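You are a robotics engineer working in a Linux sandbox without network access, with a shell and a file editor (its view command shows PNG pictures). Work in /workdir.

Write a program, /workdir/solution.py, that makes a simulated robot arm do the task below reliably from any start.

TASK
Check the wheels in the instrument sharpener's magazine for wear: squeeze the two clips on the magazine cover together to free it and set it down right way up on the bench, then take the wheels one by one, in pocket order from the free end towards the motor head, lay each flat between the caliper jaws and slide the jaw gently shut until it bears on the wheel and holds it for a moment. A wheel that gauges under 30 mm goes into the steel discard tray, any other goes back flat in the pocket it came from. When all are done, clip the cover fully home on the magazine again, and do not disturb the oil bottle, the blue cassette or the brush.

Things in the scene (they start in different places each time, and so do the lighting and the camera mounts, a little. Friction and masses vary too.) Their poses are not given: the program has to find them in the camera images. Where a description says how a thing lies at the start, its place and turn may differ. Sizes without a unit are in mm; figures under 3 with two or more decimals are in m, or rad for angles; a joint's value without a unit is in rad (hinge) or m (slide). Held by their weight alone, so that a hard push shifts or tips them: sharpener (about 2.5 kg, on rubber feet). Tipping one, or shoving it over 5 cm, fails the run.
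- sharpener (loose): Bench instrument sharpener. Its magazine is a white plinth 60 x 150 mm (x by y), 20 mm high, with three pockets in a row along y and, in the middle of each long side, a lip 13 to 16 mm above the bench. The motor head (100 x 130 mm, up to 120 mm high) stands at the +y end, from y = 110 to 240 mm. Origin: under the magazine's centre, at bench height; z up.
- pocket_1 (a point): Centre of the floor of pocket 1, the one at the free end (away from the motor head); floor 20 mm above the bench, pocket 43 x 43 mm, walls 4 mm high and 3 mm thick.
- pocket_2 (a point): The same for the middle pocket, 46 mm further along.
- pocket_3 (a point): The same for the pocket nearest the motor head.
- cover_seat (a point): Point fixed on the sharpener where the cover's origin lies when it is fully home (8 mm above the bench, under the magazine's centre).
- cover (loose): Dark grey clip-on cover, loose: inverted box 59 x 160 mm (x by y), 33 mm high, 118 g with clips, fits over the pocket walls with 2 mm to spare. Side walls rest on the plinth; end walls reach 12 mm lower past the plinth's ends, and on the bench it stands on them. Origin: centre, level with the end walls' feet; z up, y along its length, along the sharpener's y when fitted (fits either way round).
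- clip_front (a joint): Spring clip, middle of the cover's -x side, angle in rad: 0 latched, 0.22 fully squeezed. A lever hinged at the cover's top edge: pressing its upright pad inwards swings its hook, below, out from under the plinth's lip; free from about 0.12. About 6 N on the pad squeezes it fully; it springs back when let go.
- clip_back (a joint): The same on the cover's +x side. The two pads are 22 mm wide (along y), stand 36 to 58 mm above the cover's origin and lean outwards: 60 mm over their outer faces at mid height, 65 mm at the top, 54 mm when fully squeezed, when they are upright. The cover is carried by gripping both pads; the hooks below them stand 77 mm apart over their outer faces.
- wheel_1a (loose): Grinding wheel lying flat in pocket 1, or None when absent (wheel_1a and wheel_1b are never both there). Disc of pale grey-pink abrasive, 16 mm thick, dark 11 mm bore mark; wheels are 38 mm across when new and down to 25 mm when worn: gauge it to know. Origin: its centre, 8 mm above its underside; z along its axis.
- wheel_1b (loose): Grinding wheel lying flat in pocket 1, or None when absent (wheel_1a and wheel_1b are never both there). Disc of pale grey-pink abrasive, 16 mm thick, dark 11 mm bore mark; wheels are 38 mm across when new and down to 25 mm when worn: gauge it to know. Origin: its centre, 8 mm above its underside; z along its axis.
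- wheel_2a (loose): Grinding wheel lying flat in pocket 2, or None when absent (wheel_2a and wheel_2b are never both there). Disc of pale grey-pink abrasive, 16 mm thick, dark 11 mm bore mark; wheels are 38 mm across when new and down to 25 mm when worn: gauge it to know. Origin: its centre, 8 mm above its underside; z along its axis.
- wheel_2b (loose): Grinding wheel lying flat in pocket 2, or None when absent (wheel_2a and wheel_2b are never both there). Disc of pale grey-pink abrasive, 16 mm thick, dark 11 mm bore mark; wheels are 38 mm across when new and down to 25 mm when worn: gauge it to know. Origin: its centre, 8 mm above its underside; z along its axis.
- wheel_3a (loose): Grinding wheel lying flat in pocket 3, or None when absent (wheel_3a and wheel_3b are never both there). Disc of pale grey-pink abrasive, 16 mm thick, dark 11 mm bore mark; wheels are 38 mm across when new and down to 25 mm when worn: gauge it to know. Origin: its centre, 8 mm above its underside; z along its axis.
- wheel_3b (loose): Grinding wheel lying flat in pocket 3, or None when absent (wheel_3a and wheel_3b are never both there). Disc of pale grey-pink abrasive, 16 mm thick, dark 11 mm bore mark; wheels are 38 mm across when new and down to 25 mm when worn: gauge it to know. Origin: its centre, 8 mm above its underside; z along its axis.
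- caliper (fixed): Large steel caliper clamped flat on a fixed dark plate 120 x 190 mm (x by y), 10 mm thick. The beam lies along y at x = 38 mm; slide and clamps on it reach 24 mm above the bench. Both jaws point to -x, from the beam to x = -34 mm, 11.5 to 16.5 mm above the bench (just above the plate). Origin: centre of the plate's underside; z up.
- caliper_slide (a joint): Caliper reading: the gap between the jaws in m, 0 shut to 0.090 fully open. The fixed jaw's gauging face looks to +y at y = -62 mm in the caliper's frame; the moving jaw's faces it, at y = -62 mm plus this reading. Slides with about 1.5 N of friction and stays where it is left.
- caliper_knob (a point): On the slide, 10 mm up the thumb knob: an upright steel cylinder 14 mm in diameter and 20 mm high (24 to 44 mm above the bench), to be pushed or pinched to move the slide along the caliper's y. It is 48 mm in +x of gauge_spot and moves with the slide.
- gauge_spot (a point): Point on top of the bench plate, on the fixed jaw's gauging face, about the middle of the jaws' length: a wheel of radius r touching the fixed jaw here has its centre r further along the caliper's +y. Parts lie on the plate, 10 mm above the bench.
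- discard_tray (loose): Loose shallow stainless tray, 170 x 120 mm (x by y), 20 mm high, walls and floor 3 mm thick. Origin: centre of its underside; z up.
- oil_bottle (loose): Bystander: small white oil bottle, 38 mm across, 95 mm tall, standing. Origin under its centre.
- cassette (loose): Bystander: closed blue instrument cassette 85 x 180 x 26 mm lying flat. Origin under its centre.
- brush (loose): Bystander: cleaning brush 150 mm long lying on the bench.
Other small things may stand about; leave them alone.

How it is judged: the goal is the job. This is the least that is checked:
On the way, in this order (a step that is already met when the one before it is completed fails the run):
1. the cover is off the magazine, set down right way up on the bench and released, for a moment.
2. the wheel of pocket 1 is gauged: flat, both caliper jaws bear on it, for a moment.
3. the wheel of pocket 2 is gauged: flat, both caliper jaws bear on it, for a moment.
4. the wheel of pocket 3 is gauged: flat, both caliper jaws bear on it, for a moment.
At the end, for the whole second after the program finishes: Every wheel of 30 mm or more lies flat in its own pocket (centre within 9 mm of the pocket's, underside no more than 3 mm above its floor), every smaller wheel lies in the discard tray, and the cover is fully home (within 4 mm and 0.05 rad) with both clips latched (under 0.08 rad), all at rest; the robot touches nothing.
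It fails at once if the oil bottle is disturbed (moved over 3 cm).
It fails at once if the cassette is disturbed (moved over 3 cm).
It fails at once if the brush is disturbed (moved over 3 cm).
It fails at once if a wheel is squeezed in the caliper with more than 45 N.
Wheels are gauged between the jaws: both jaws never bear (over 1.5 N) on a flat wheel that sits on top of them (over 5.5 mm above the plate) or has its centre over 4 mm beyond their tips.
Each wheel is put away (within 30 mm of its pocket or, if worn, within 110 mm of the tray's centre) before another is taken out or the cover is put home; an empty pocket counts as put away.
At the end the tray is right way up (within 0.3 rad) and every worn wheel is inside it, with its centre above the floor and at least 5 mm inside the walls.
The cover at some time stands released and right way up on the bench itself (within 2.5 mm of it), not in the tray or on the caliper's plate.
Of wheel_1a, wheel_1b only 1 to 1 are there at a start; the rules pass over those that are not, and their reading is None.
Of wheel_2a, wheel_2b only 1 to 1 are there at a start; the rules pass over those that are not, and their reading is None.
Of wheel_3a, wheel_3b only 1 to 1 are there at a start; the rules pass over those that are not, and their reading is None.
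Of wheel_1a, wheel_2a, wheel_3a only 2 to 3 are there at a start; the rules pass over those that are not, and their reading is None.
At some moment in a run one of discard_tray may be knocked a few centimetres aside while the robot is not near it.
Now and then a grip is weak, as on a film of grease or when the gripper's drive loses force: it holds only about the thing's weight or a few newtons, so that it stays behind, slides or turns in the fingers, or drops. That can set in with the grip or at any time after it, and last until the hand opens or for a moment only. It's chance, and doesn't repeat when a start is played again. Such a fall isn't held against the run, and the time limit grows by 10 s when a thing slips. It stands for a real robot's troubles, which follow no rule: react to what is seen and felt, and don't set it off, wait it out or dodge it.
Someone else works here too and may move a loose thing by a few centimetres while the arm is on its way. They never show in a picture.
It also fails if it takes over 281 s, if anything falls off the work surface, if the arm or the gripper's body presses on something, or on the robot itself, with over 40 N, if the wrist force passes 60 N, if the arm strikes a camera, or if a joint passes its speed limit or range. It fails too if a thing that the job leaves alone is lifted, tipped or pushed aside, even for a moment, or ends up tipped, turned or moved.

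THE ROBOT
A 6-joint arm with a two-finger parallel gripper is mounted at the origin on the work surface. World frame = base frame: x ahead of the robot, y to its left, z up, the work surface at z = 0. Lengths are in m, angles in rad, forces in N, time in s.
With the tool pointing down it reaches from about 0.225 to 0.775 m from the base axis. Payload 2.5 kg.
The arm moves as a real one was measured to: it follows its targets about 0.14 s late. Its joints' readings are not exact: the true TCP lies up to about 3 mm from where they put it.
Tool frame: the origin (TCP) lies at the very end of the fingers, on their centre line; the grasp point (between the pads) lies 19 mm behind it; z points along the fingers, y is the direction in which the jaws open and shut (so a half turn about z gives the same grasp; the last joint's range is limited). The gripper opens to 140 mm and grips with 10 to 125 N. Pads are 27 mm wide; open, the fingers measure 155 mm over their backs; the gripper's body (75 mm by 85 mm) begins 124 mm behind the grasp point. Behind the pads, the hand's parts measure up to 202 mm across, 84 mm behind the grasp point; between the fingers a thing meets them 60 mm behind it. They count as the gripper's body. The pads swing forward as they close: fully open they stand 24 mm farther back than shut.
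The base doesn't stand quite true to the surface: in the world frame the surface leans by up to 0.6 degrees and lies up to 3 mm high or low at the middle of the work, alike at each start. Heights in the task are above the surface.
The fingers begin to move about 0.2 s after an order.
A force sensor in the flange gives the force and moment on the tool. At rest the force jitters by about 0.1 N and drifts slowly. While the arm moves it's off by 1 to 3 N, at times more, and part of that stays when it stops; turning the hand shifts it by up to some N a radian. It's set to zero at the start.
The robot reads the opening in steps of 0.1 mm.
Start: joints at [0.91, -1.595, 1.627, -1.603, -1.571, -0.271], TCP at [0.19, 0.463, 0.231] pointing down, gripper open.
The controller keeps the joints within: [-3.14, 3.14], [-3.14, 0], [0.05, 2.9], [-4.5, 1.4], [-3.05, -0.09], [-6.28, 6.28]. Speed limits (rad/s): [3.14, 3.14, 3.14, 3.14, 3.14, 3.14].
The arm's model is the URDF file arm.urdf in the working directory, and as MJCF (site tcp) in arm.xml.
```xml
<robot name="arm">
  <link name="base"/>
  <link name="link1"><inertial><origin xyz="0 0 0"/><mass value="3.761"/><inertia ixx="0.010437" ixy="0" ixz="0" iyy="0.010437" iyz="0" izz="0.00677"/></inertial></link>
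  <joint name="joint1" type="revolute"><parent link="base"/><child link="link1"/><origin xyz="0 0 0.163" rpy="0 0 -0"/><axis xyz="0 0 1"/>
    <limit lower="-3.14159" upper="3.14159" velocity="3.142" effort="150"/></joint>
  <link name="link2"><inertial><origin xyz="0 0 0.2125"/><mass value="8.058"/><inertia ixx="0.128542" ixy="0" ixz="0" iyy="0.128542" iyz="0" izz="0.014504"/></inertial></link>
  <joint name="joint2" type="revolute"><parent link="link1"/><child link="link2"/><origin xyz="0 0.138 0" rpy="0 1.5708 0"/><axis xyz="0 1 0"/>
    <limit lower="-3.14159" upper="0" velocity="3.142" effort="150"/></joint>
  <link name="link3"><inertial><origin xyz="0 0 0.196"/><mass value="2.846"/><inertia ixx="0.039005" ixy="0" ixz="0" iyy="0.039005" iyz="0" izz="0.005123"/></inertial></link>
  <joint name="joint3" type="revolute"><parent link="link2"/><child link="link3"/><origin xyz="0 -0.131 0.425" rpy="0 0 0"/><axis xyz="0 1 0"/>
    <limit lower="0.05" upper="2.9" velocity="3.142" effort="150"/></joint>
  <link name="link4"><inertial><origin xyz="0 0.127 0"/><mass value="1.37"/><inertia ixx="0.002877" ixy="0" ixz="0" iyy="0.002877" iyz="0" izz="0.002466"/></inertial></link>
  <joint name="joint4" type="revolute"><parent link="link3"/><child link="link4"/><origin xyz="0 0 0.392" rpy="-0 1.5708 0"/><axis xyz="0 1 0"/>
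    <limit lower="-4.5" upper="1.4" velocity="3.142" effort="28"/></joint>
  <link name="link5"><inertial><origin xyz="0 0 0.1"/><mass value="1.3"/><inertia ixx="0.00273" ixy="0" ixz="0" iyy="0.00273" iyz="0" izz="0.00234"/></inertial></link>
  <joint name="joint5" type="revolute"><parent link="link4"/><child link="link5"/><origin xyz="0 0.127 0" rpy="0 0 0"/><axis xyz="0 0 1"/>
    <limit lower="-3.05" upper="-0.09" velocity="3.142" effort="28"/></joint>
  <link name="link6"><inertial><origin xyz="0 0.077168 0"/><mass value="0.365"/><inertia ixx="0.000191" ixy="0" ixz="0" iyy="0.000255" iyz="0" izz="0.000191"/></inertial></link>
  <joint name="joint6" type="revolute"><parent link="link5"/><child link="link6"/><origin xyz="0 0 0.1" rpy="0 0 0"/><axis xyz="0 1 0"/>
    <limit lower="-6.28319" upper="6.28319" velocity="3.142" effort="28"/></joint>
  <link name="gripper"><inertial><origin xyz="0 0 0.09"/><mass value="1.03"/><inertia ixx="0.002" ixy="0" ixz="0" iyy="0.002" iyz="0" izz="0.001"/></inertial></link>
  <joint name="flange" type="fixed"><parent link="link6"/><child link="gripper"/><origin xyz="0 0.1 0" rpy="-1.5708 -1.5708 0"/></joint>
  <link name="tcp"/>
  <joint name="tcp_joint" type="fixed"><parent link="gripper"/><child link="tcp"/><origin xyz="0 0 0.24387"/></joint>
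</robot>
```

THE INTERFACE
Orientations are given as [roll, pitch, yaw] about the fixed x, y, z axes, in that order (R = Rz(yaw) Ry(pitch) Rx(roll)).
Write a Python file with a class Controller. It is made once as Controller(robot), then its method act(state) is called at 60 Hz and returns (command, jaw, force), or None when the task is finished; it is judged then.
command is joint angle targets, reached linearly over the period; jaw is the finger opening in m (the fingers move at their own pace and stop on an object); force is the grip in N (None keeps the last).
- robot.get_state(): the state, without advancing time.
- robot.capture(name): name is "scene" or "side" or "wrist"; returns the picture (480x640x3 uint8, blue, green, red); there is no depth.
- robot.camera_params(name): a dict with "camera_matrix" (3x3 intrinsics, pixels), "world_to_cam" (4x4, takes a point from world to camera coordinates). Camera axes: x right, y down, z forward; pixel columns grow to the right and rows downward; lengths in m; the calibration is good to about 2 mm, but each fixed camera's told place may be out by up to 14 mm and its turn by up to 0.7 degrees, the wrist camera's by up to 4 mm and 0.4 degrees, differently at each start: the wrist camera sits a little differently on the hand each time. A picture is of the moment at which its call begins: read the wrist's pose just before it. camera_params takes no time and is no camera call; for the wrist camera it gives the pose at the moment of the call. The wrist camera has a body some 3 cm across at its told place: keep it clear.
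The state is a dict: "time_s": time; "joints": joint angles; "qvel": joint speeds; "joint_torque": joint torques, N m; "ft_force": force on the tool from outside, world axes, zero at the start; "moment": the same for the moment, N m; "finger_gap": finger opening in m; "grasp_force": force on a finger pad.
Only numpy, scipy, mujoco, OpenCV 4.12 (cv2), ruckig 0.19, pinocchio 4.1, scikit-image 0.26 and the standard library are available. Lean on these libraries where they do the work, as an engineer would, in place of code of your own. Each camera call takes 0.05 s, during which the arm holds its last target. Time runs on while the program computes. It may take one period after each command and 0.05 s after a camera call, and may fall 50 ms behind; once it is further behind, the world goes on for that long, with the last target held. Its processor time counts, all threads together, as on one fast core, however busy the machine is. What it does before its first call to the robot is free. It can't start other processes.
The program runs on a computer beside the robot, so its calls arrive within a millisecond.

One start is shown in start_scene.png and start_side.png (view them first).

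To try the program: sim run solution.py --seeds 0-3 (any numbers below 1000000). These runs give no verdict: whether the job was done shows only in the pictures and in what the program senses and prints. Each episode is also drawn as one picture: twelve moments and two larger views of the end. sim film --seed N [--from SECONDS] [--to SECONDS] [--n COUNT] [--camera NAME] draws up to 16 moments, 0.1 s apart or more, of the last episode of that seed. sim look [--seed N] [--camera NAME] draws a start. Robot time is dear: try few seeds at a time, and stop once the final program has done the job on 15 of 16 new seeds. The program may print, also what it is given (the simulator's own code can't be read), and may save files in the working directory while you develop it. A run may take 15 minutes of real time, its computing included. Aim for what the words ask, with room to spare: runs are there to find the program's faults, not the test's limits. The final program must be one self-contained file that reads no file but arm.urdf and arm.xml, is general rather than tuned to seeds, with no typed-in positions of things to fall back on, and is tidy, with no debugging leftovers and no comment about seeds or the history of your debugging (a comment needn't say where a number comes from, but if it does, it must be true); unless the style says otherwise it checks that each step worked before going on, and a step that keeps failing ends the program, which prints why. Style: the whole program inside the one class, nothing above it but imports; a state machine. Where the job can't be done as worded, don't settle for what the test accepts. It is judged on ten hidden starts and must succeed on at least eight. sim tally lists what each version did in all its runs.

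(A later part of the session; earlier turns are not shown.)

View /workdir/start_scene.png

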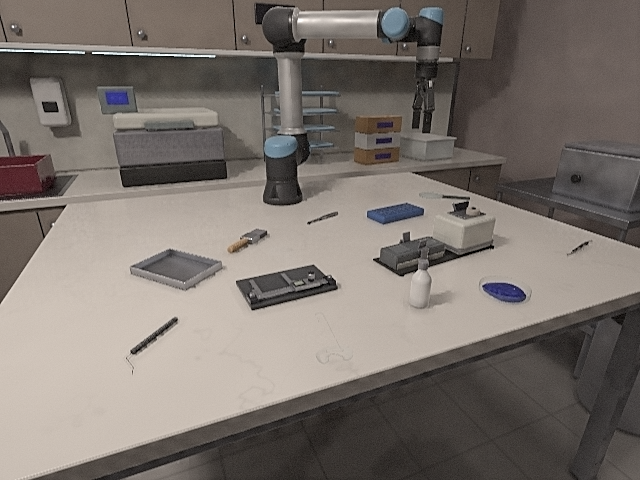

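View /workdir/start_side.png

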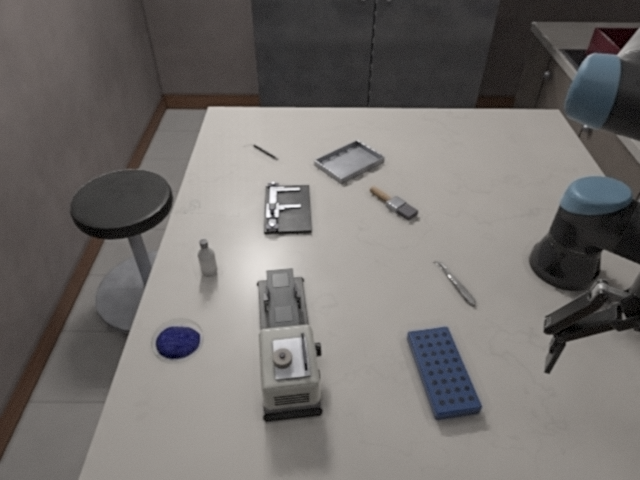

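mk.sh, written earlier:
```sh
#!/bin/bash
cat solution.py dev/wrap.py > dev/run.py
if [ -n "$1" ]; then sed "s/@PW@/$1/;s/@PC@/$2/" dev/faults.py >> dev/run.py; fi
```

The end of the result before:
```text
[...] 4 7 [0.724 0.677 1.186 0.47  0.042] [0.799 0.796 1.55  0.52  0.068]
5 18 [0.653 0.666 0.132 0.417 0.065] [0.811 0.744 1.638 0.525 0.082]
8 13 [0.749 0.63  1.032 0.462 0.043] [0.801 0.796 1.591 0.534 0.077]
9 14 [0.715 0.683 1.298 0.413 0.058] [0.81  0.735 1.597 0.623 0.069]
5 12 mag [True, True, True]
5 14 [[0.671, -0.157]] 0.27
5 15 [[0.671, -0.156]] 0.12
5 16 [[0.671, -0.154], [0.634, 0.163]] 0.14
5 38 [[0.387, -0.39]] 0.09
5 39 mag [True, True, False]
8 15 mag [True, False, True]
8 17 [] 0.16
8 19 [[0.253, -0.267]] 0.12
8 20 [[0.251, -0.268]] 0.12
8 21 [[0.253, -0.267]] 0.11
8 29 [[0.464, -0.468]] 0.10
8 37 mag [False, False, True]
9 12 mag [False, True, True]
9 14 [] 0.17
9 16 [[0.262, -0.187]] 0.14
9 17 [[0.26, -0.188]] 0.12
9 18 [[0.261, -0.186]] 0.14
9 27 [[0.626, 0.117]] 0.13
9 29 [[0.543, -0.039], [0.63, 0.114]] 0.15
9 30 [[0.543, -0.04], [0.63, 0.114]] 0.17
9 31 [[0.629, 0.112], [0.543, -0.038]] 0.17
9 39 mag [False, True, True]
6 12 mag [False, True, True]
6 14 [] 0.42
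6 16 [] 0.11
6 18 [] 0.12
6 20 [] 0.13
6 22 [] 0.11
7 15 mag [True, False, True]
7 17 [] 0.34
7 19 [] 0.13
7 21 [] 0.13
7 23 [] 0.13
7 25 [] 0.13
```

```bash
cd /workdir && cat -n solution.py | sed -n 1,520p
```

```bash
cd /workdir && cat -n solution.py | sed -n 521,1100p
```

```bash
cd /workdir && ls dev data; cat dev/t13.py; cat dev/off.py; cat dev/wrap.py; cat dev/mk.sh; cat dev/faults.py
```

```text
     1	import itertools
     2	from collections import Counter
     3	from types import SimpleNamespace
     4	
     5	import cv2
     6	import mujoco
     7	import numpy as np
     8	import ruckig
     9	from scipy import ndimage
    10	from scipy.optimize import least_squares
    11	from scipy.spatial.transform import Rotation
    12	
    13	
    14	class Controller:
    15	    """Gauges the sharpener's wheels in the caliper and sorts them.
    16	
    17	    A state machine: each state is a generator that yields once per control period and returns the
    18	    next state's name. A state whose check fails raises a Setback naming the state to recover in.
    19	
    20	    Things are located by fitting edge models to wrist pictures. A thing's pose is
    21	    [x, y, z, roll, pitch, yaw, slide], the last being the caliper's reading; a wheel's origin is the
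    22	    centre of its underside. A hand pose is [x, y, z, roll, pitch, yaw], with zero angles pointing
    23	    straight down. Edge models and boxes are written in mm, everything else is in m, rad, N and s.
    24	    """
    25	
    26	    PERIOD = 1 / 60
    27	    MAX_SETBACKS = 4
    28	    SURVEY = ((0.54, 0.30, 0.36), (0.56, 0.0, 0.36), (0.52, -0.33, 0.36))
    29	    MAP_CENTRE, MAP_HALF, MAP_CELL = (0.5, 0.0), (0.36, 0.66), 0.003
    30	    UNKNOWN_HEIGHT, LEAST_HEIGHT = 0.10, 0.028  # heights assumed for clutter and for bench that looks bare
    31	    ACROSS, ALONG = -np.pi / 2, -np.pi  # turns of the hand that make it close along a thing's x or y
    32	    FLAT = (0.01, 0.01, 0, 0, 0, 0.05, 0)  # spread of a pose on a support of known height
    33	
    34	    WORN_BELOW = 0.030
    35	    WHEEL_HEIGHT, WHEEL_HANG = 0.016, 0.0065  # a hang is how far a thing reaches below the fingertips
    36	    PAD_GIVE = 0.0018  # the finger gap reads this much less than the width of what is gripped
    37	    POCKETS, POCKET_FLOOR, POCKET_HALF = (-0.046, 0.0, 0.046), 0.020, 0.0215
    38	    SEAT, COVER_HANG, COVER_OPENING = 0.008, 0.0395, 0.085
    39	    PLATE, GAUGE_X, FIXED_FACE, JAWS_OPEN = 0.010, -0.010, -0.062, 0.052
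    40	    KNOB_X, KNOB_SHUT_Y, KNOB_Z, KNOB_OPENING, KNOB_PLAY = 0.038, -0.0197, 0.031, 0.024, 0.005
    41	    TRAY_FLOOR, TOPPLE_LEAN = 0.003, 0.75
    42	    MOTOR_HEAD = (-60, 52, 108, 240, 120)
    43	
    44	    class Setback(Exception):
    45	        """A step did not work: args are the reason and the state to go on in."""
    46	
    47	    def __init__(self, robot):
    48	        cv2.setNumThreads(1)
    49	        self.robot = robot
    50	        self.arm = mujoco.MjModel.from_xml_path("arm.xml")
    51	        self.arm_data = mujoco.MjData(self.arm)
    52	        self.planner = ruckig.Ruckig(6)
    53	        self.models = self.build_models()
    54	        self.mount = np.zeros(6)  # correction to the wrist camera's told pose
    55	        self.caliper = self.sharpener = self.cover = self.tray = self.wheel = None
    56	        self.overview = self.edges = self.clutter = None
    57	        self.stock = None  # the pockets that held a wheel when the cover came off
    58	        self.index = self.diameter = None  # pocket and gripped width of the wheel being dealt with
    59	        self.wheel_tint = None
    60	        self.readings = {}
    61	        self.put_away = set()
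    62	        self.load = self.lost_at = None
    63	        self.hang = 0.0
    64	
    65	        self.sense(robot.get_state())
    66	        self.joints = np.array(self.state["joints"])
    67	        self.target = self.hand_pose(self.joints)
    68	        self.jaw, self.grip = self.state["finger_gap"], 20.0
    69	        self.steps = self.machine()
    70	
    71	    def act(self, state):
    72	        self.sense(state)
    73	        try:
    74	            next(self.steps)
    75	        except StopIteration:
    76	            return None
    77	        self.solve_joints()
    78	        if not 0.2 < self.joints[2] < 2.85:
    79	            print("giving up: the next step is beyond the arm's reach")
    80	            return None
    81	        return self.joints, self.jaw, self.grip
    82	
    83	    def machine(self):
    84	        state, setbacks = "survey", Counter()
    85	        while state != "done":
    86	            try:
    87	                state = yield from getattr(self, state)()
    88	            except self.Setback as setback:
    89	                reason, following = setback.args
    90	                print(f"{self.state['time_s']:.1f} s, {state}: {reason}")
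    91	                setbacks[state, self.index] += 1
    92	                if setbacks[state, self.index] > self.MAX_SETBACKS:
    93	                    print(f"giving up: {state} keeps failing ({reason})")
    94	                    return
    95	                state = following
    96	        print(f"{self.state['time_s']:.1f} s: job done")
    97	
    98	    def check(self, good, reason, state):
    99	        if not good:
   100	            raise self.Setback(reason, state)
   101	
   102	    # ---------------------------------------------------------------- states: getting ready
   103	
   104	    def survey(self):
   105	        """Find the caliper, sharpener and tray from above, and map whatever else is on the bench."""
   106	        views = []
   107	        for point in self.SURVEY:
   108	            yield from self.move(np.r_[point, 0, 0, 0])
   109	            yield from self.settle()
   110	            views.append(self.look())
   111	        found = []
   112	        for name, symmetry in (("frame", 1), ("sharpener", 1), ("tray", 2)):
   113	            model = self.models[name]
   114	            guesses = self.search(model, views, self.MAP_CENTRE, np.subtract(self.MAP_HALF, 0.08), 0.0,
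   115	                                  np.arange(0, 2 * np.pi / symmetry, 0.05), avoid=found)
   116	            best = self.best_fit(model, views, guesses, (0.01, 0.01, 0.003, 0, 0, 0.05, 0))
   117	            self.check(best.quality > 0.4, f"no {name} in sight", "survey")
   118	            found.append(best.pose)
   119	        self.caliper, self.sharpener, self.tray = found
   120	        self.cover = self.seat()
   121	        self.overview = views
   122	        self.map_bench()
   123	        return "calibrate"
   124	
   125	    def calibrate(self):
   126	        """Correct the camera's mount by viewing the fixed caliper from three sides and touching its plate."""
   127	        views = []
   128	        for turn, point in ((0, (-0.04, 0, 0.15)), (0, (-0.05, 0, 0.07)),
   129	                            (self.ACROSS, (0, 0.055, 0.07)), (self.ALONG, (0.05, 0, 0.07))):
   130	            yield from self.travel(self.over(self.caliper, point, turn), jaw=0.0)
   131	            views.append(self.look())
   132	        fit = self.fit(self.models["frame"], views, self.caliper, (0.01, 0.01, 0.004, 0.006, 0.006, 0.05, 0),
   133	                       reaches=(14, 6, 3, 2), with_mount=True)
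   134	        self.check(fit.quality > 0.7, "the views of the caliper do not agree", "calibrate")
   135	        self.caliper, self.mount = fit.pose, fit.mount
   136	        self.check(self.read_caliper(views[-1]), "cannot read the caliper", "calibrate")
   137	
   138	        spot = self.over(self.caliper, (-0.035, 0.07, self.PLATE), self.ALONG)
   139	        yield from self.travel(self.raised(spot, 0.010))
   140	        touched = yield from self.touch(self.raised(spot, -0.008), 0.008)
   141	        self.check(touched, "did not feel the caliper's plate", "calibrate")
   142	        error = self.tcp[2] - spot[2]
   143	        self.mount[:3] += error * views[-1].camera[2, :3]
   144	        self.caliper[2] += error
   145	        for name in ("sharpener", "tray"):
   146	            pose = getattr(self, name)
   147	            setattr(self, name, self.fit(self.models[name], self.overview, self.on_bench(pose, pose[5])).pose)
   148	        self.cover = self.seat()
   149	        self.map_bench()
   150	        return "open_caliper"
   151	
   152	    def open_caliper(self):
   153	        yield from self.look_at_caliper("open_caliper")
   154	        yield from self.straddle_knob("open_caliper")
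   155	        yield from self.open_jaws("open_caliper")
   156	        return "grip_cover"
   157	
   158	    # ---------------------------------------------------------------- states: the cover
   159	
   160	    def grip_cover(self):
   161	        """Squeeze the clips, wherever the cover is, and lift it."""
   162	        for _ in range(3):
   163	            before = self.cover
   164	            view = yield from self.look_at_cover("the cover is not as it was")
   165	            if np.linalg.norm(self.cover[:2] - before[:2]) < 0.008:
   166	                break
   167	        if self.stock is None:
   168	            self.follow("sharpener", "base", view)
   169	
   170	        yield from self.move(self.over(self.cover, (0, 0, 0.057), self.ACROSS))
   171	        yield from self.settle()
   172	        blocked = yield from self.touch(self.over(self.cover, (0, 0, self.COVER_HANG - 0.001), self.ACROSS), 0.02, 7)
   173	        self.check(not blocked, "the fingers met something beside the clips", "find_cover")
   174	        self.grip = 30.0
   175	        rise = self.raised(self.target, 0.001) - self.target  # the pads swing forward as they close
   176	        for self.jaw in np.linspace(0.068, 0.044, 30):
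   177	            self.target = self.target + rise / 30
   178	            yield
   179	        yield from self.wait(0.4)
   180	        if not self.clips_squeezed():
   181	            yield from self.release(self.COVER_OPENING)
   182	            raise self.Setback("the clips are not squeezed", "grip_cover")
   183	
   184	        self.load, self.hang, grasp = "cover", self.COVER_HANG, self.target.copy()
   185	        if (yield from self.touch(self.raised(grasp, 0.014), 0.02, 9)):
   186	            yield from self.move(grasp, 0.02)
   187	            yield from self.release(self.COVER_OPENING)
   188	            raise self.Setback("the cover does not come free", "grip_cover")
   189	        return "park_cover" if self.stock is None else "fit_cover"
   190	
   191	    def park_cover(self):
   192	        """Stand the cover on a free patch of the bench."""
   193	        spot = self.free_spot()
   194	        self.check(spot is not None, "no free place for the cover", "park_cover")
   195	        yield from self.travel(self.over(spot, (0, 0, self.hang + 0.025), self.ACROSS))
   196	        held = self.cover_in_hand(self.look())
   197	        goal = self.carrying(held.pose, spot) if held.quality > 0.5 else self.over(spot, (0, 0, self.hang), self.ACROSS)
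   198	        yield from self.move(self.raised(goal, 0.008), 0.05)
   199	        yield from self.settle()
   200	        yield from self.touch(self.raised(goal, -0.008), 0.01)
   201	        self.cover = self.shifted(spot, (0, 0, np.clip(self.tcp[2] - goal[2], -0.0015, 0.0015)))
   202	        yield from self.release(self.COVER_OPENING)
   203	        yield from self.look_at_cover("the cover does not stand on the bench")
   204	        return "check_magazine"
   205	
   206	    def fit_cover(self):
   207	        """Lower the cover over the pockets until it rests on the plinth, feeling about if it catches, and let go."""
   208	        yield from self.travel(self.over(self.sharpener, (0, 0, self.hang + 0.048), self.ACROSS))
   209	        view = self.look()
   210	        self.check(not self.follow("sharpener", "base", view), "the sharpener has moved", "fit_cover")
   211	        held = self.cover_in_hand(view)
   212	        self.check(held.quality > 0.5 and not held.askew and self.clips_squeezed(),
   213	                   "the cover has slipped in the fingers", "park_cover")
   214	        goal = self.carrying(held.pose, self.seat())
   215	        yield from self.move(self.raised(goal, 0.034))
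   216	        yield from self.move(self.raised(goal, 0.019), 0.05)
   217	        for x, y in ((0, 0), (0.0016, 0), (-0.0016, 0), (0, 0.0016), (0, -0.0016), (0, 0)):
   218	            yield from self.move(self.shifted(goal, (x, y, self.target[2] - goal[2]))[:6])
   219	            yield from self.settle()
   220	            yield from self.touch(self.shifted(goal, (x, y, -0.004))[:6], 0.01, 6)
   221	            if self.tcp[2] - goal[2] < 0.0025:
   222	                break
   223	            yield from self.move(self.raised(self.target, 0.0015))
   224	        self.cover = self.seat()
   225	        yield from self.release(0.072)
   226	        return "check_cover"
   227	
   228	    def check_cover(self):
   229	        """Latched clips stand fully out, so both press on fingers that just touch their tips."""
   230	        self.jaw = 0.0615
   231	        yield from self.wait(0.6)
   232	        springs = self.state["grasp_force"]
   233	        yield from self.release(self.COVER_OPENING)
   234	        view = yield from self.look_at_cover("the cover does not sit on the magazine")
   235	        self.follow("sharpener", "base", view)
   236	        ends = [(0, -0.08, 0), (0, 0.08, 0)]
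   237	        offset = np.abs(self.place(self.cover, ends) - self.place(self.seat(), ends)).max()
   238	        self.check(offset < 0.003, "the cover is not fully home", "find_cover")
   239	        self.check(springs > 1.4, "a clip has not latched", "find_cover")
   240	        yield from self.move(self.raised(self.target, 0.08))
   241	        yield from self.settle()
   242	        return "done"
   243	
   244	    def find_cover(self):
   245	        """Look for a cover that has been dropped or moved; it may lie askew on something."""
   246	        model = self.models["cover"]
   247	        views = yield from self.stereo(self.cover)
   248	        guesses = [guess for height in (0, 0.014, 0.028) for _, guess in self.search(
   249	            model, views, self.cover, 0.13, self.on_bench(self.cover, 0)[2] + height,
   250	            self.sharpener[5] + np.arange(-np.pi / 2, np.pi / 2, 0.05))]
   251	        fits = [self.fit(model, views, guess, (0.01, 0.01, 0.01, 0.2, 0.1, 0.05, 0), (12, 8, 4, 2)) for guess in guesses]
   252	        fits = [fit for fit in fits if fit.quality > 0.45 and np.abs(fit.pose[3:5]).max() < 0.5]
   253	        self.check(fits, "no upright cover in sight", "find_cover")
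   254	        self.cover = max(fits, key=lambda fit: fit.quality).pose
   255	        for height in (0, self.SEAT):
   256	            level = self.on_bench(self.cover, self.cover[5], height)
   257	            if not self.askew(self.cover, level, 0.002):
   258	                self.cover = level
   259	        return "grip_cover"
   260	
   261	    # ---------------------------------------------------------------- states: the wheels
   262	
   263	    def check_magazine(self):
   264	        """Fix the open magazine's place. At first take stock of it; later see that the good wheels are in it."""
   265	        yield from self.travel(self.over(self.sharpener, (0, 0.03, 0.075), self.ACROSS), jaw=self.COVER_OPENING)
< truncated lines 266-278 >
...index + 1 for index in self.stock])
   279	        for index in sorted(self.put_away):
   280	            if not self.is_worn(index) and (seen[index] is None or not self.in_pocket(seen[index], index)):
   281	                self.put_away.remove(index)
   282	                raise self.Setback(f"wheel {index + 1} is out of place", self.next_wheel())
   283	        return self.next_wheel() or "grip_cover"
   284	
   285	    def next_wheel(self):
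   286	        """Turn to the first wheel not yet put away; returns the state that takes it, if there is one."""
   287	        self.index = next((index for index in self.stock if index not in self.put_away), None)
   288	        self.diameter = None
   289	        self.wheel = None if self.index is None else self.pocket(self.index)
   290	        return None if self.index is None else "grip_wheel"
   291	
   292	    def grip_wheel(self):
   293	        """Take the current wheel by its rim, wherever it lies."""
   294	        opening = 0.050 if self.diameter is None else self.diameter + 0.010
   295	        grasp = self.plan_wheel_grasp(opening)
   296	        hover = np.r_[grasp[:2], self.wheel[2] + self.WHEEL_HEIGHT + 0.010, grasp[3:]]
   297	        yield from self.travel(hover, jaw=opening)
   298	        seen = self.wheel_near(self.look(), self.wheel, 0.014)
   299	        self.check(seen is not None, f"wheel {self.index + 1} is not where it was", "find_wheel")
   300	        self.wheel = seen
   301	        grasp = self.plan_wheel_grasp(opening, grasp[5])
   302	        self.check(grasp[2] - seen[2] < self.WHEEL_HEIGHT - 0.003, "no room for the fingers", "find_wheel")
   303	        yield from self.move(np.r_[grasp[:2], hover[2] - 0.006, grasp[3:]])
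   304	        yield from self.settle()
   305	        blocked = yield from self.touch(grasp, 0.02, 7)
   306	        self.check(not blocked or self.tcp[2] - seen[2] < self.WHEEL_HEIGHT - 0.005,
   307	                   "the fingers met something beside the wheel", "find_wheel")
   308	        if blocked:
   309	            yield from self.move(self.raised(self.target, 0.0015))
   310	
   311	        self.diameter = yield from self.close_on_wheel(0.022, 0.041, "grip_wheel")
   312	        if self.index not in self.readings:
   313	            return "lay_wheel"
   314	        return "discard_wheel" if self.is_worn(self.index) else "return_wheel"
   315	
   316	    def lay_wheel(self):
   317	        """Lay the wheel between the open jaws, clear of both."""
   318	        y = self.FIXED_FACE + max(self.diameter / 2, 0.0135) + 0.006
   319	        early = yield from self.set_wheel_down(self.shifted(self.caliper, (self.GAUGE_X, y, self.PLATE)))
   320	        self.check(early < 0.004, "the wheel may have landed on a jaw", "grip_wheel")
   321	        return "gauge"
   322	
   323	    def gauge(self):
   324	        """Push the slide shut on the wheel, hold it there, read the caliper and open it again."""
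   325	        view = yield from self.look_at_caliper("gauge")
   326	        self.check(self.wheel_between_jaws(view, -0.001), "the wheel is not between the jaws", "find_wheel")
   327	        yield from self.straddle_knob("gauge")
   328	        bears = self.diameter - self.KNOB_PLAY
   329	        if not (yield from self.touch(self.knob(bears + 0.002), 0.015, 8)):
   330	            yield from self.touch(self.knob(bears - 0.006), 0.004, 8)
   331	        pushes = []
   332	        for _ in range(round(0.8 / self.PERIOD)):
   333	            pushes.append(2 * self.state["grasp_force"])
   334	            yield
   335	        view = self.look()
   336	        held = min(pushes) > 4 and self.read_caliper(view) and self.wheel_between_jaws(view, -0.0015)
   337	        reading = self.caliper[6]
   338	        yield from self.open_jaws("gauge")
   339	        self.check(held and abs(reading - self.diameter) < 0.003, "the jaws did not bear on the wheel", "gauge")
   340	        self.readings[self.index] = reading
   341	        print(f"wheel {self.index + 1} gauges {reading * 1000:.1f} mm: {'worn' if self.is_worn(self.index) else 'good'}")
   342	        return "grip_wheel"
   343	
   344	    def return_wheel(self):
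   345	        """Put a good wheel back flat in its pocket."""
   346	        yield from self.travel(self.over(self.pocket(self.index), (0, 0, self.hang + 0.026), self.ACROSS))
   347	        self.follow("sharpener", "magazine", self.look())
   348	        early = yield from self.set_wheel_down(self.pocket(self.index))
   349	        yield from self.travel(self.raised(self.target, 0.02))
   350	        seen = self.wheel_near(self.look(), self.wheel, 0.014)
   351	        self.check(seen is not None, "the wheel is not in its pocket", "find_wheel")
   352	        self.wheel = seen
   353	        self.check(early < 0.0028 and self.in_pocket(seen, self.index), "the wheel may not lie flat", "grip_wheel")
   354	        self.put_away.add(self.index)
   355	        return self.next_wheel() or "check_magazine"
   356	
   357	    def discard_wheel(self):
   358	        """Lay a worn wheel in the tray, beside any that are there."""
   359	        others = yield from self.inspect_tray("discard_wheel")
   360	
   361	        def merit(spot):
   362	            room = min([0.04] + [np.linalg.norm(spot[:2] - other[:2]) for other in others])
   363	            return room - 0.1 * np.linalg.norm(spot[:2] - self.tray[:2]) - max(np.linalg.norm(spot[:2]) - 0.73, 0)
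   364	
   365	        spots = self.place(self.tray, [(x, y, 0) for x in np.linspace(-0.045, 0.045, 9) for y in (-0.02, 0, 0.02)])
   366	        yield from self.set_wheel_down(self.on_bench(max(spots, key=merit), self.sharpener[5], self.TRAY_FLOOR))
   367	        return "check_tray"
   368	
   369	    def check_tray(self):
   370	        wheels = yield from self.inspect_tray("check_tray", jaw=0.11)
   371	        self.check(len(wheels) > self.discarded(), "the wheel is not in the tray", "find_wheel")
   372	        self.put_away.add(self.index)
   373	        return self.next_wheel() or "check_magazine"
   374	
   375	    def find_wheel(self):
   376	        """Look for a wheel that has been dropped or moved: nearby first, then over the whole bench."""
   377	        for goal in [self.viewpoint(self.wheel)] + [np.r_[point, 0, 0, 0] for point in self.SURVEY]:
   378	            yield from self.travel(goal, jaw=0.14)
   379	            view = self.look()
   380	            self.follow("sharpener", "magazine", view)
   381	            self.follow("tray", "tray", view)
   382	            centre, half = view.camera[:2, 3], 0.8 * view.camera[2, 3]
   383	            flat = self.wheels(view, centre, half, self.caliper[2] + 0.008, count=60)
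   384	            patches = [patch for patch in self.patches(view, centre, half, self.caliper[2] + 0.02)
   385	                       if all(np.linalg.norm(patch[:2] - wheel[:2]) > 0.018 for wheel in flat)]
   386	            stray = self.stray(view, flat + patches)
   387	            if stray is not None:
   388	                break
   389	        self.check(stray is not None, f"wheel {self.index + 1} is nowhere to be seen within reach", "find_wheel")
   390	        self.wheel = self.on_bench(stray, self.sharpener[5])
   391	        self.check(any(stray is wheel for wheel in flat), "the wheel stands on its rim", "topple_wheel")
   392	
   393	        views = yield from self.stereo(self.wheel)
   394	        seen = self.wheel_near(views[0], self.shifted(self.wheel, (0, 0, 0.012)), 0.016)
   395	        self.check(seen is not None, "the wheel does not lie flat", "topple_wheel")
   396	        versions = views + [self.by_warmth(view) for view in views]
   397	        fit = self.fit(self.models["bore"], versions, seen, (0.01, 0.01, 0.02, 0, 0, 0, 0), (12, 6, 3, 3))
   398	        self.check(self.is_wheel(views[1], fit.pose), "cannot place the wheel", "find_wheel")
   399	        self.wheel = fit.pose
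   400	        return "grip_wheel"
   401	
   402	    def topple_wheel(self):
   403	        """Grip a wheel that stands on its rim, lean it past its tipping point over bare bench and let go.
   404	
   405	        If it is hemmed in, it is only taken by its faces and stood in the open, for the next round.
   406	        """
   407	        radius = (self.diameter or self.WORN_BELOW) / 2
   408	        yield from self.travel(self.viewpoint(self.wheel, back=0.08), jaw=0.14)
   409	        support = self.relief(self.wheel[None, :2], with_wheel=False)[0]
   410	        found = self.patches(self.look(), self.wheel, 0.045, support + radius)
   411	        self.check(found, "lost sight of the wheel", "find_wheel")
   412	        patch = min(found, key=lambda pose: np.linalg.norm(pose[:2] - self.wheel[:2]))
   413	        self.wheel = np.r_[patch[:2], support, self.wheel[3:]]
   414	        for turn, width, lean in ((0, 2 * radius, self.TOPPLE_LEAN), (self.ACROSS, self.WHEEL_HEIGHT, 0)):
   415	            grasp = self.over(patch, (0, 0, -0.004), turn)
   416	            xy, heights = self.hand_points([grasp], width + 0.012, 0.0015, inner=width / 2)
   417	            grasp[2] = max(grasp[2], np.max(self.relief(xy, with_wheel=False) - heights) + 0.002)
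   418	            if grasp[2] < patch[2] - 0.001 and not self.cluttered(xy[heights < 0.03]).any():
   419	                break
   420	        yield from self.travel(np.r_[grasp[:2], support + 2 * radius + 0.012, grasp[3:]], jaw=width + 0.012)
   421	        blocked = yield from self.touch(grasp, 0.02, 7)
   422	        self.check(not blocked, "the fingers met something beside the wheel", "find_wheel")
   423	        yield from self.close_on_wheel(width - 0.006, width + 0.009, "find_wheel")
   424	
   425	        goal = self.open_ground(lean)
   426	        goal[2] += self.hang
   427	        yield from self.travel(np.r_[goal[:2], goal[2] + 0.016, goal[3:]])
   428	        yield from self.touch(np.r_[goal[:2], goal[2] - 0.006, goal[3:]], 0.012)
   429	        self.wheel = self.on_bench(goal, self.sharpener[5])
   430	        yield from self.release(width + 0.02)
   431	        return "find_wheel"
   432	
   433	    # ---------------------------------------------------------------- shared steps
   434	
   435	    def look_at_cover(self, complaint):
   436	        """Update the cover's place from above; it must still lie at the height and tilt expected."""
   437	        yield from self.travel(self.over(self.cover, (0, 0.012, 0.07), self.ACROSS), jaw=self.COVER_OPENING)
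   438	        view = self.look()
   439	        fit = self.cover_fit(self.models["cover"], view, self.track(self.models["cover"], view, self.cover))
   440	        self.check(fit.quality > 0.5 and not fit.askew, complaint, "find_cover")
   441	        self.cover = fit.pose
   442	        return view
   443	
   444	    def look_at_caliper(self, state):
   445	        yield from self.travel(self.raised(self.knob(self.caliper[6]), 0.023), jaw=self.KNOB_OPENING)
   446	        view = self.look()
   447	        self.check(self.read_caliper(view), "cannot read the caliper", state)
   448	        return view
   449	
   450	    def straddle_knob(self, state):
   451	        yield from self.move(self.raised(self.knob(self.caliper[6]), 0.017))
   452	        yield from self.settle()
   453	        blocked = yield from self.touch(self.knob(self.caliper[6]), 0.022, 7)
   454	        self.check(not blocked, "the fingers met something beside the knob", state)
   455	
   456	    def open_jaws(self, state):
   457	        yield from self.touch(self.knob(self.JAWS_OPEN + self.KNOB_PLAY), 0.04, 10)
   458	        yield from self.move(self.knob(self.JAWS_OPEN + self.KNOB_PLAY - 0.003))
   459	        yield from self.settle()
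   460	        opened = self.read_caliper(self.look()) and self.caliper[6] > self.JAWS_OPEN - 0.003
   461	        self.check(opened, "the caliper did not open", state)
   462	
   463	    def close_on_wheel(self, least, most, state):
   464	        """Close the fingers, which must meet something of the given width and hold it firmly; returns the width."""
   465	        opening, self.jaw, self.grip = self.jaw, 0.008, 20.0
   466	        yield from self.wait(0.55)
   467	        width = self.state["finger_gap"] + self.PAD_GIVE
   468	        if not (least < width < most and self.state["grasp_force"] > self.grip / 2):
   469	            yield from self.release(opening)
   470	            raise self.Setback("no firm grip on the wheel", state)
   471	        self.load, self.hang = "wheel", self.target[2] - self.wheel[2]
   472	        return width
   473	
   474	    def set_wheel_down(self, spot):
   475	        """Lower the wheel until it is felt to land, and let go; returns how far above the spot that was."""
   476	        goal = self.over(spot, (0, 0, self.hang), self.ACROSS)
   477	        yield from self.travel(self.raised(goal, 0.011))
   478	        yield from self.touch(self.raised(goal, -0.004), 0.01)
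   479	        early = self.tcp[2] - goal[2]
   480	        self.wheel = spot
   481	        yield from self.release(self.diameter + 0.008)
   482	        return early
   483	
   484	    def release(self, opening):
   485	        self.load, self.lost_at, self.hang, self.jaw = None, None, 0.0, opening
   486	        yield from self.wait(0.45)
   487	
   488	    def inspect_tray(self, state, jaw=None):
   489	        """Locate the tray afresh; returns the wheels in it."""
   490	        for _ in range(2):
   491	            centre = self.on_bench(self.tray, self.sharpener[5])
   492	            yield from self.travel(self.over(centre, (0, 0.06, 0.11), self.ACROSS), jaw=jaw)
   493	            view = self.look()
   494	            fit = self.track(self.models["tray"], view, self.tray, span=0.08)
   495	            self.check(fit.quality > 0.35, "cannot make out the tray", state)
   496	            self.tray = fit.pose
   497	            if np.linalg.norm(self.tray[:2] - centre[:2]) < 0.025:
   498	                break
   499	        wheels = self.wheels(view, self.tray, 0.10, self.tray[2] + self.TRAY_FLOOR)
   500	        return [wheel for wheel in wheels if self.in_tray(wheel)]
   501	
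   502	    def stereo(self, pose):
   503	        views = []
   504	        for side in (-0.045, 0.045):
   505	            yield from self.travel(self.viewpoint(pose, side=side), jaw=0.14)
   506	            views.append(self.look())
   507	        return views
   508	
   509	    # ---------------------------------------------------------------- what is where
   510	
   511	    def is_worn(self, index):
   512	        return self.readings[index] < self.WORN_BELOW
   513	
   514	    def discarded(self):
   515	        return sum(self.is_worn(index) for index in self.put_away)
   516	
   517	    def clips_squeezed(self):
   518	        return 0.049 < self.state["finger_gap"] < 0.0565 and self.state["grasp_force"] > 1
   519	
   520	    def pocket(self, index):
```

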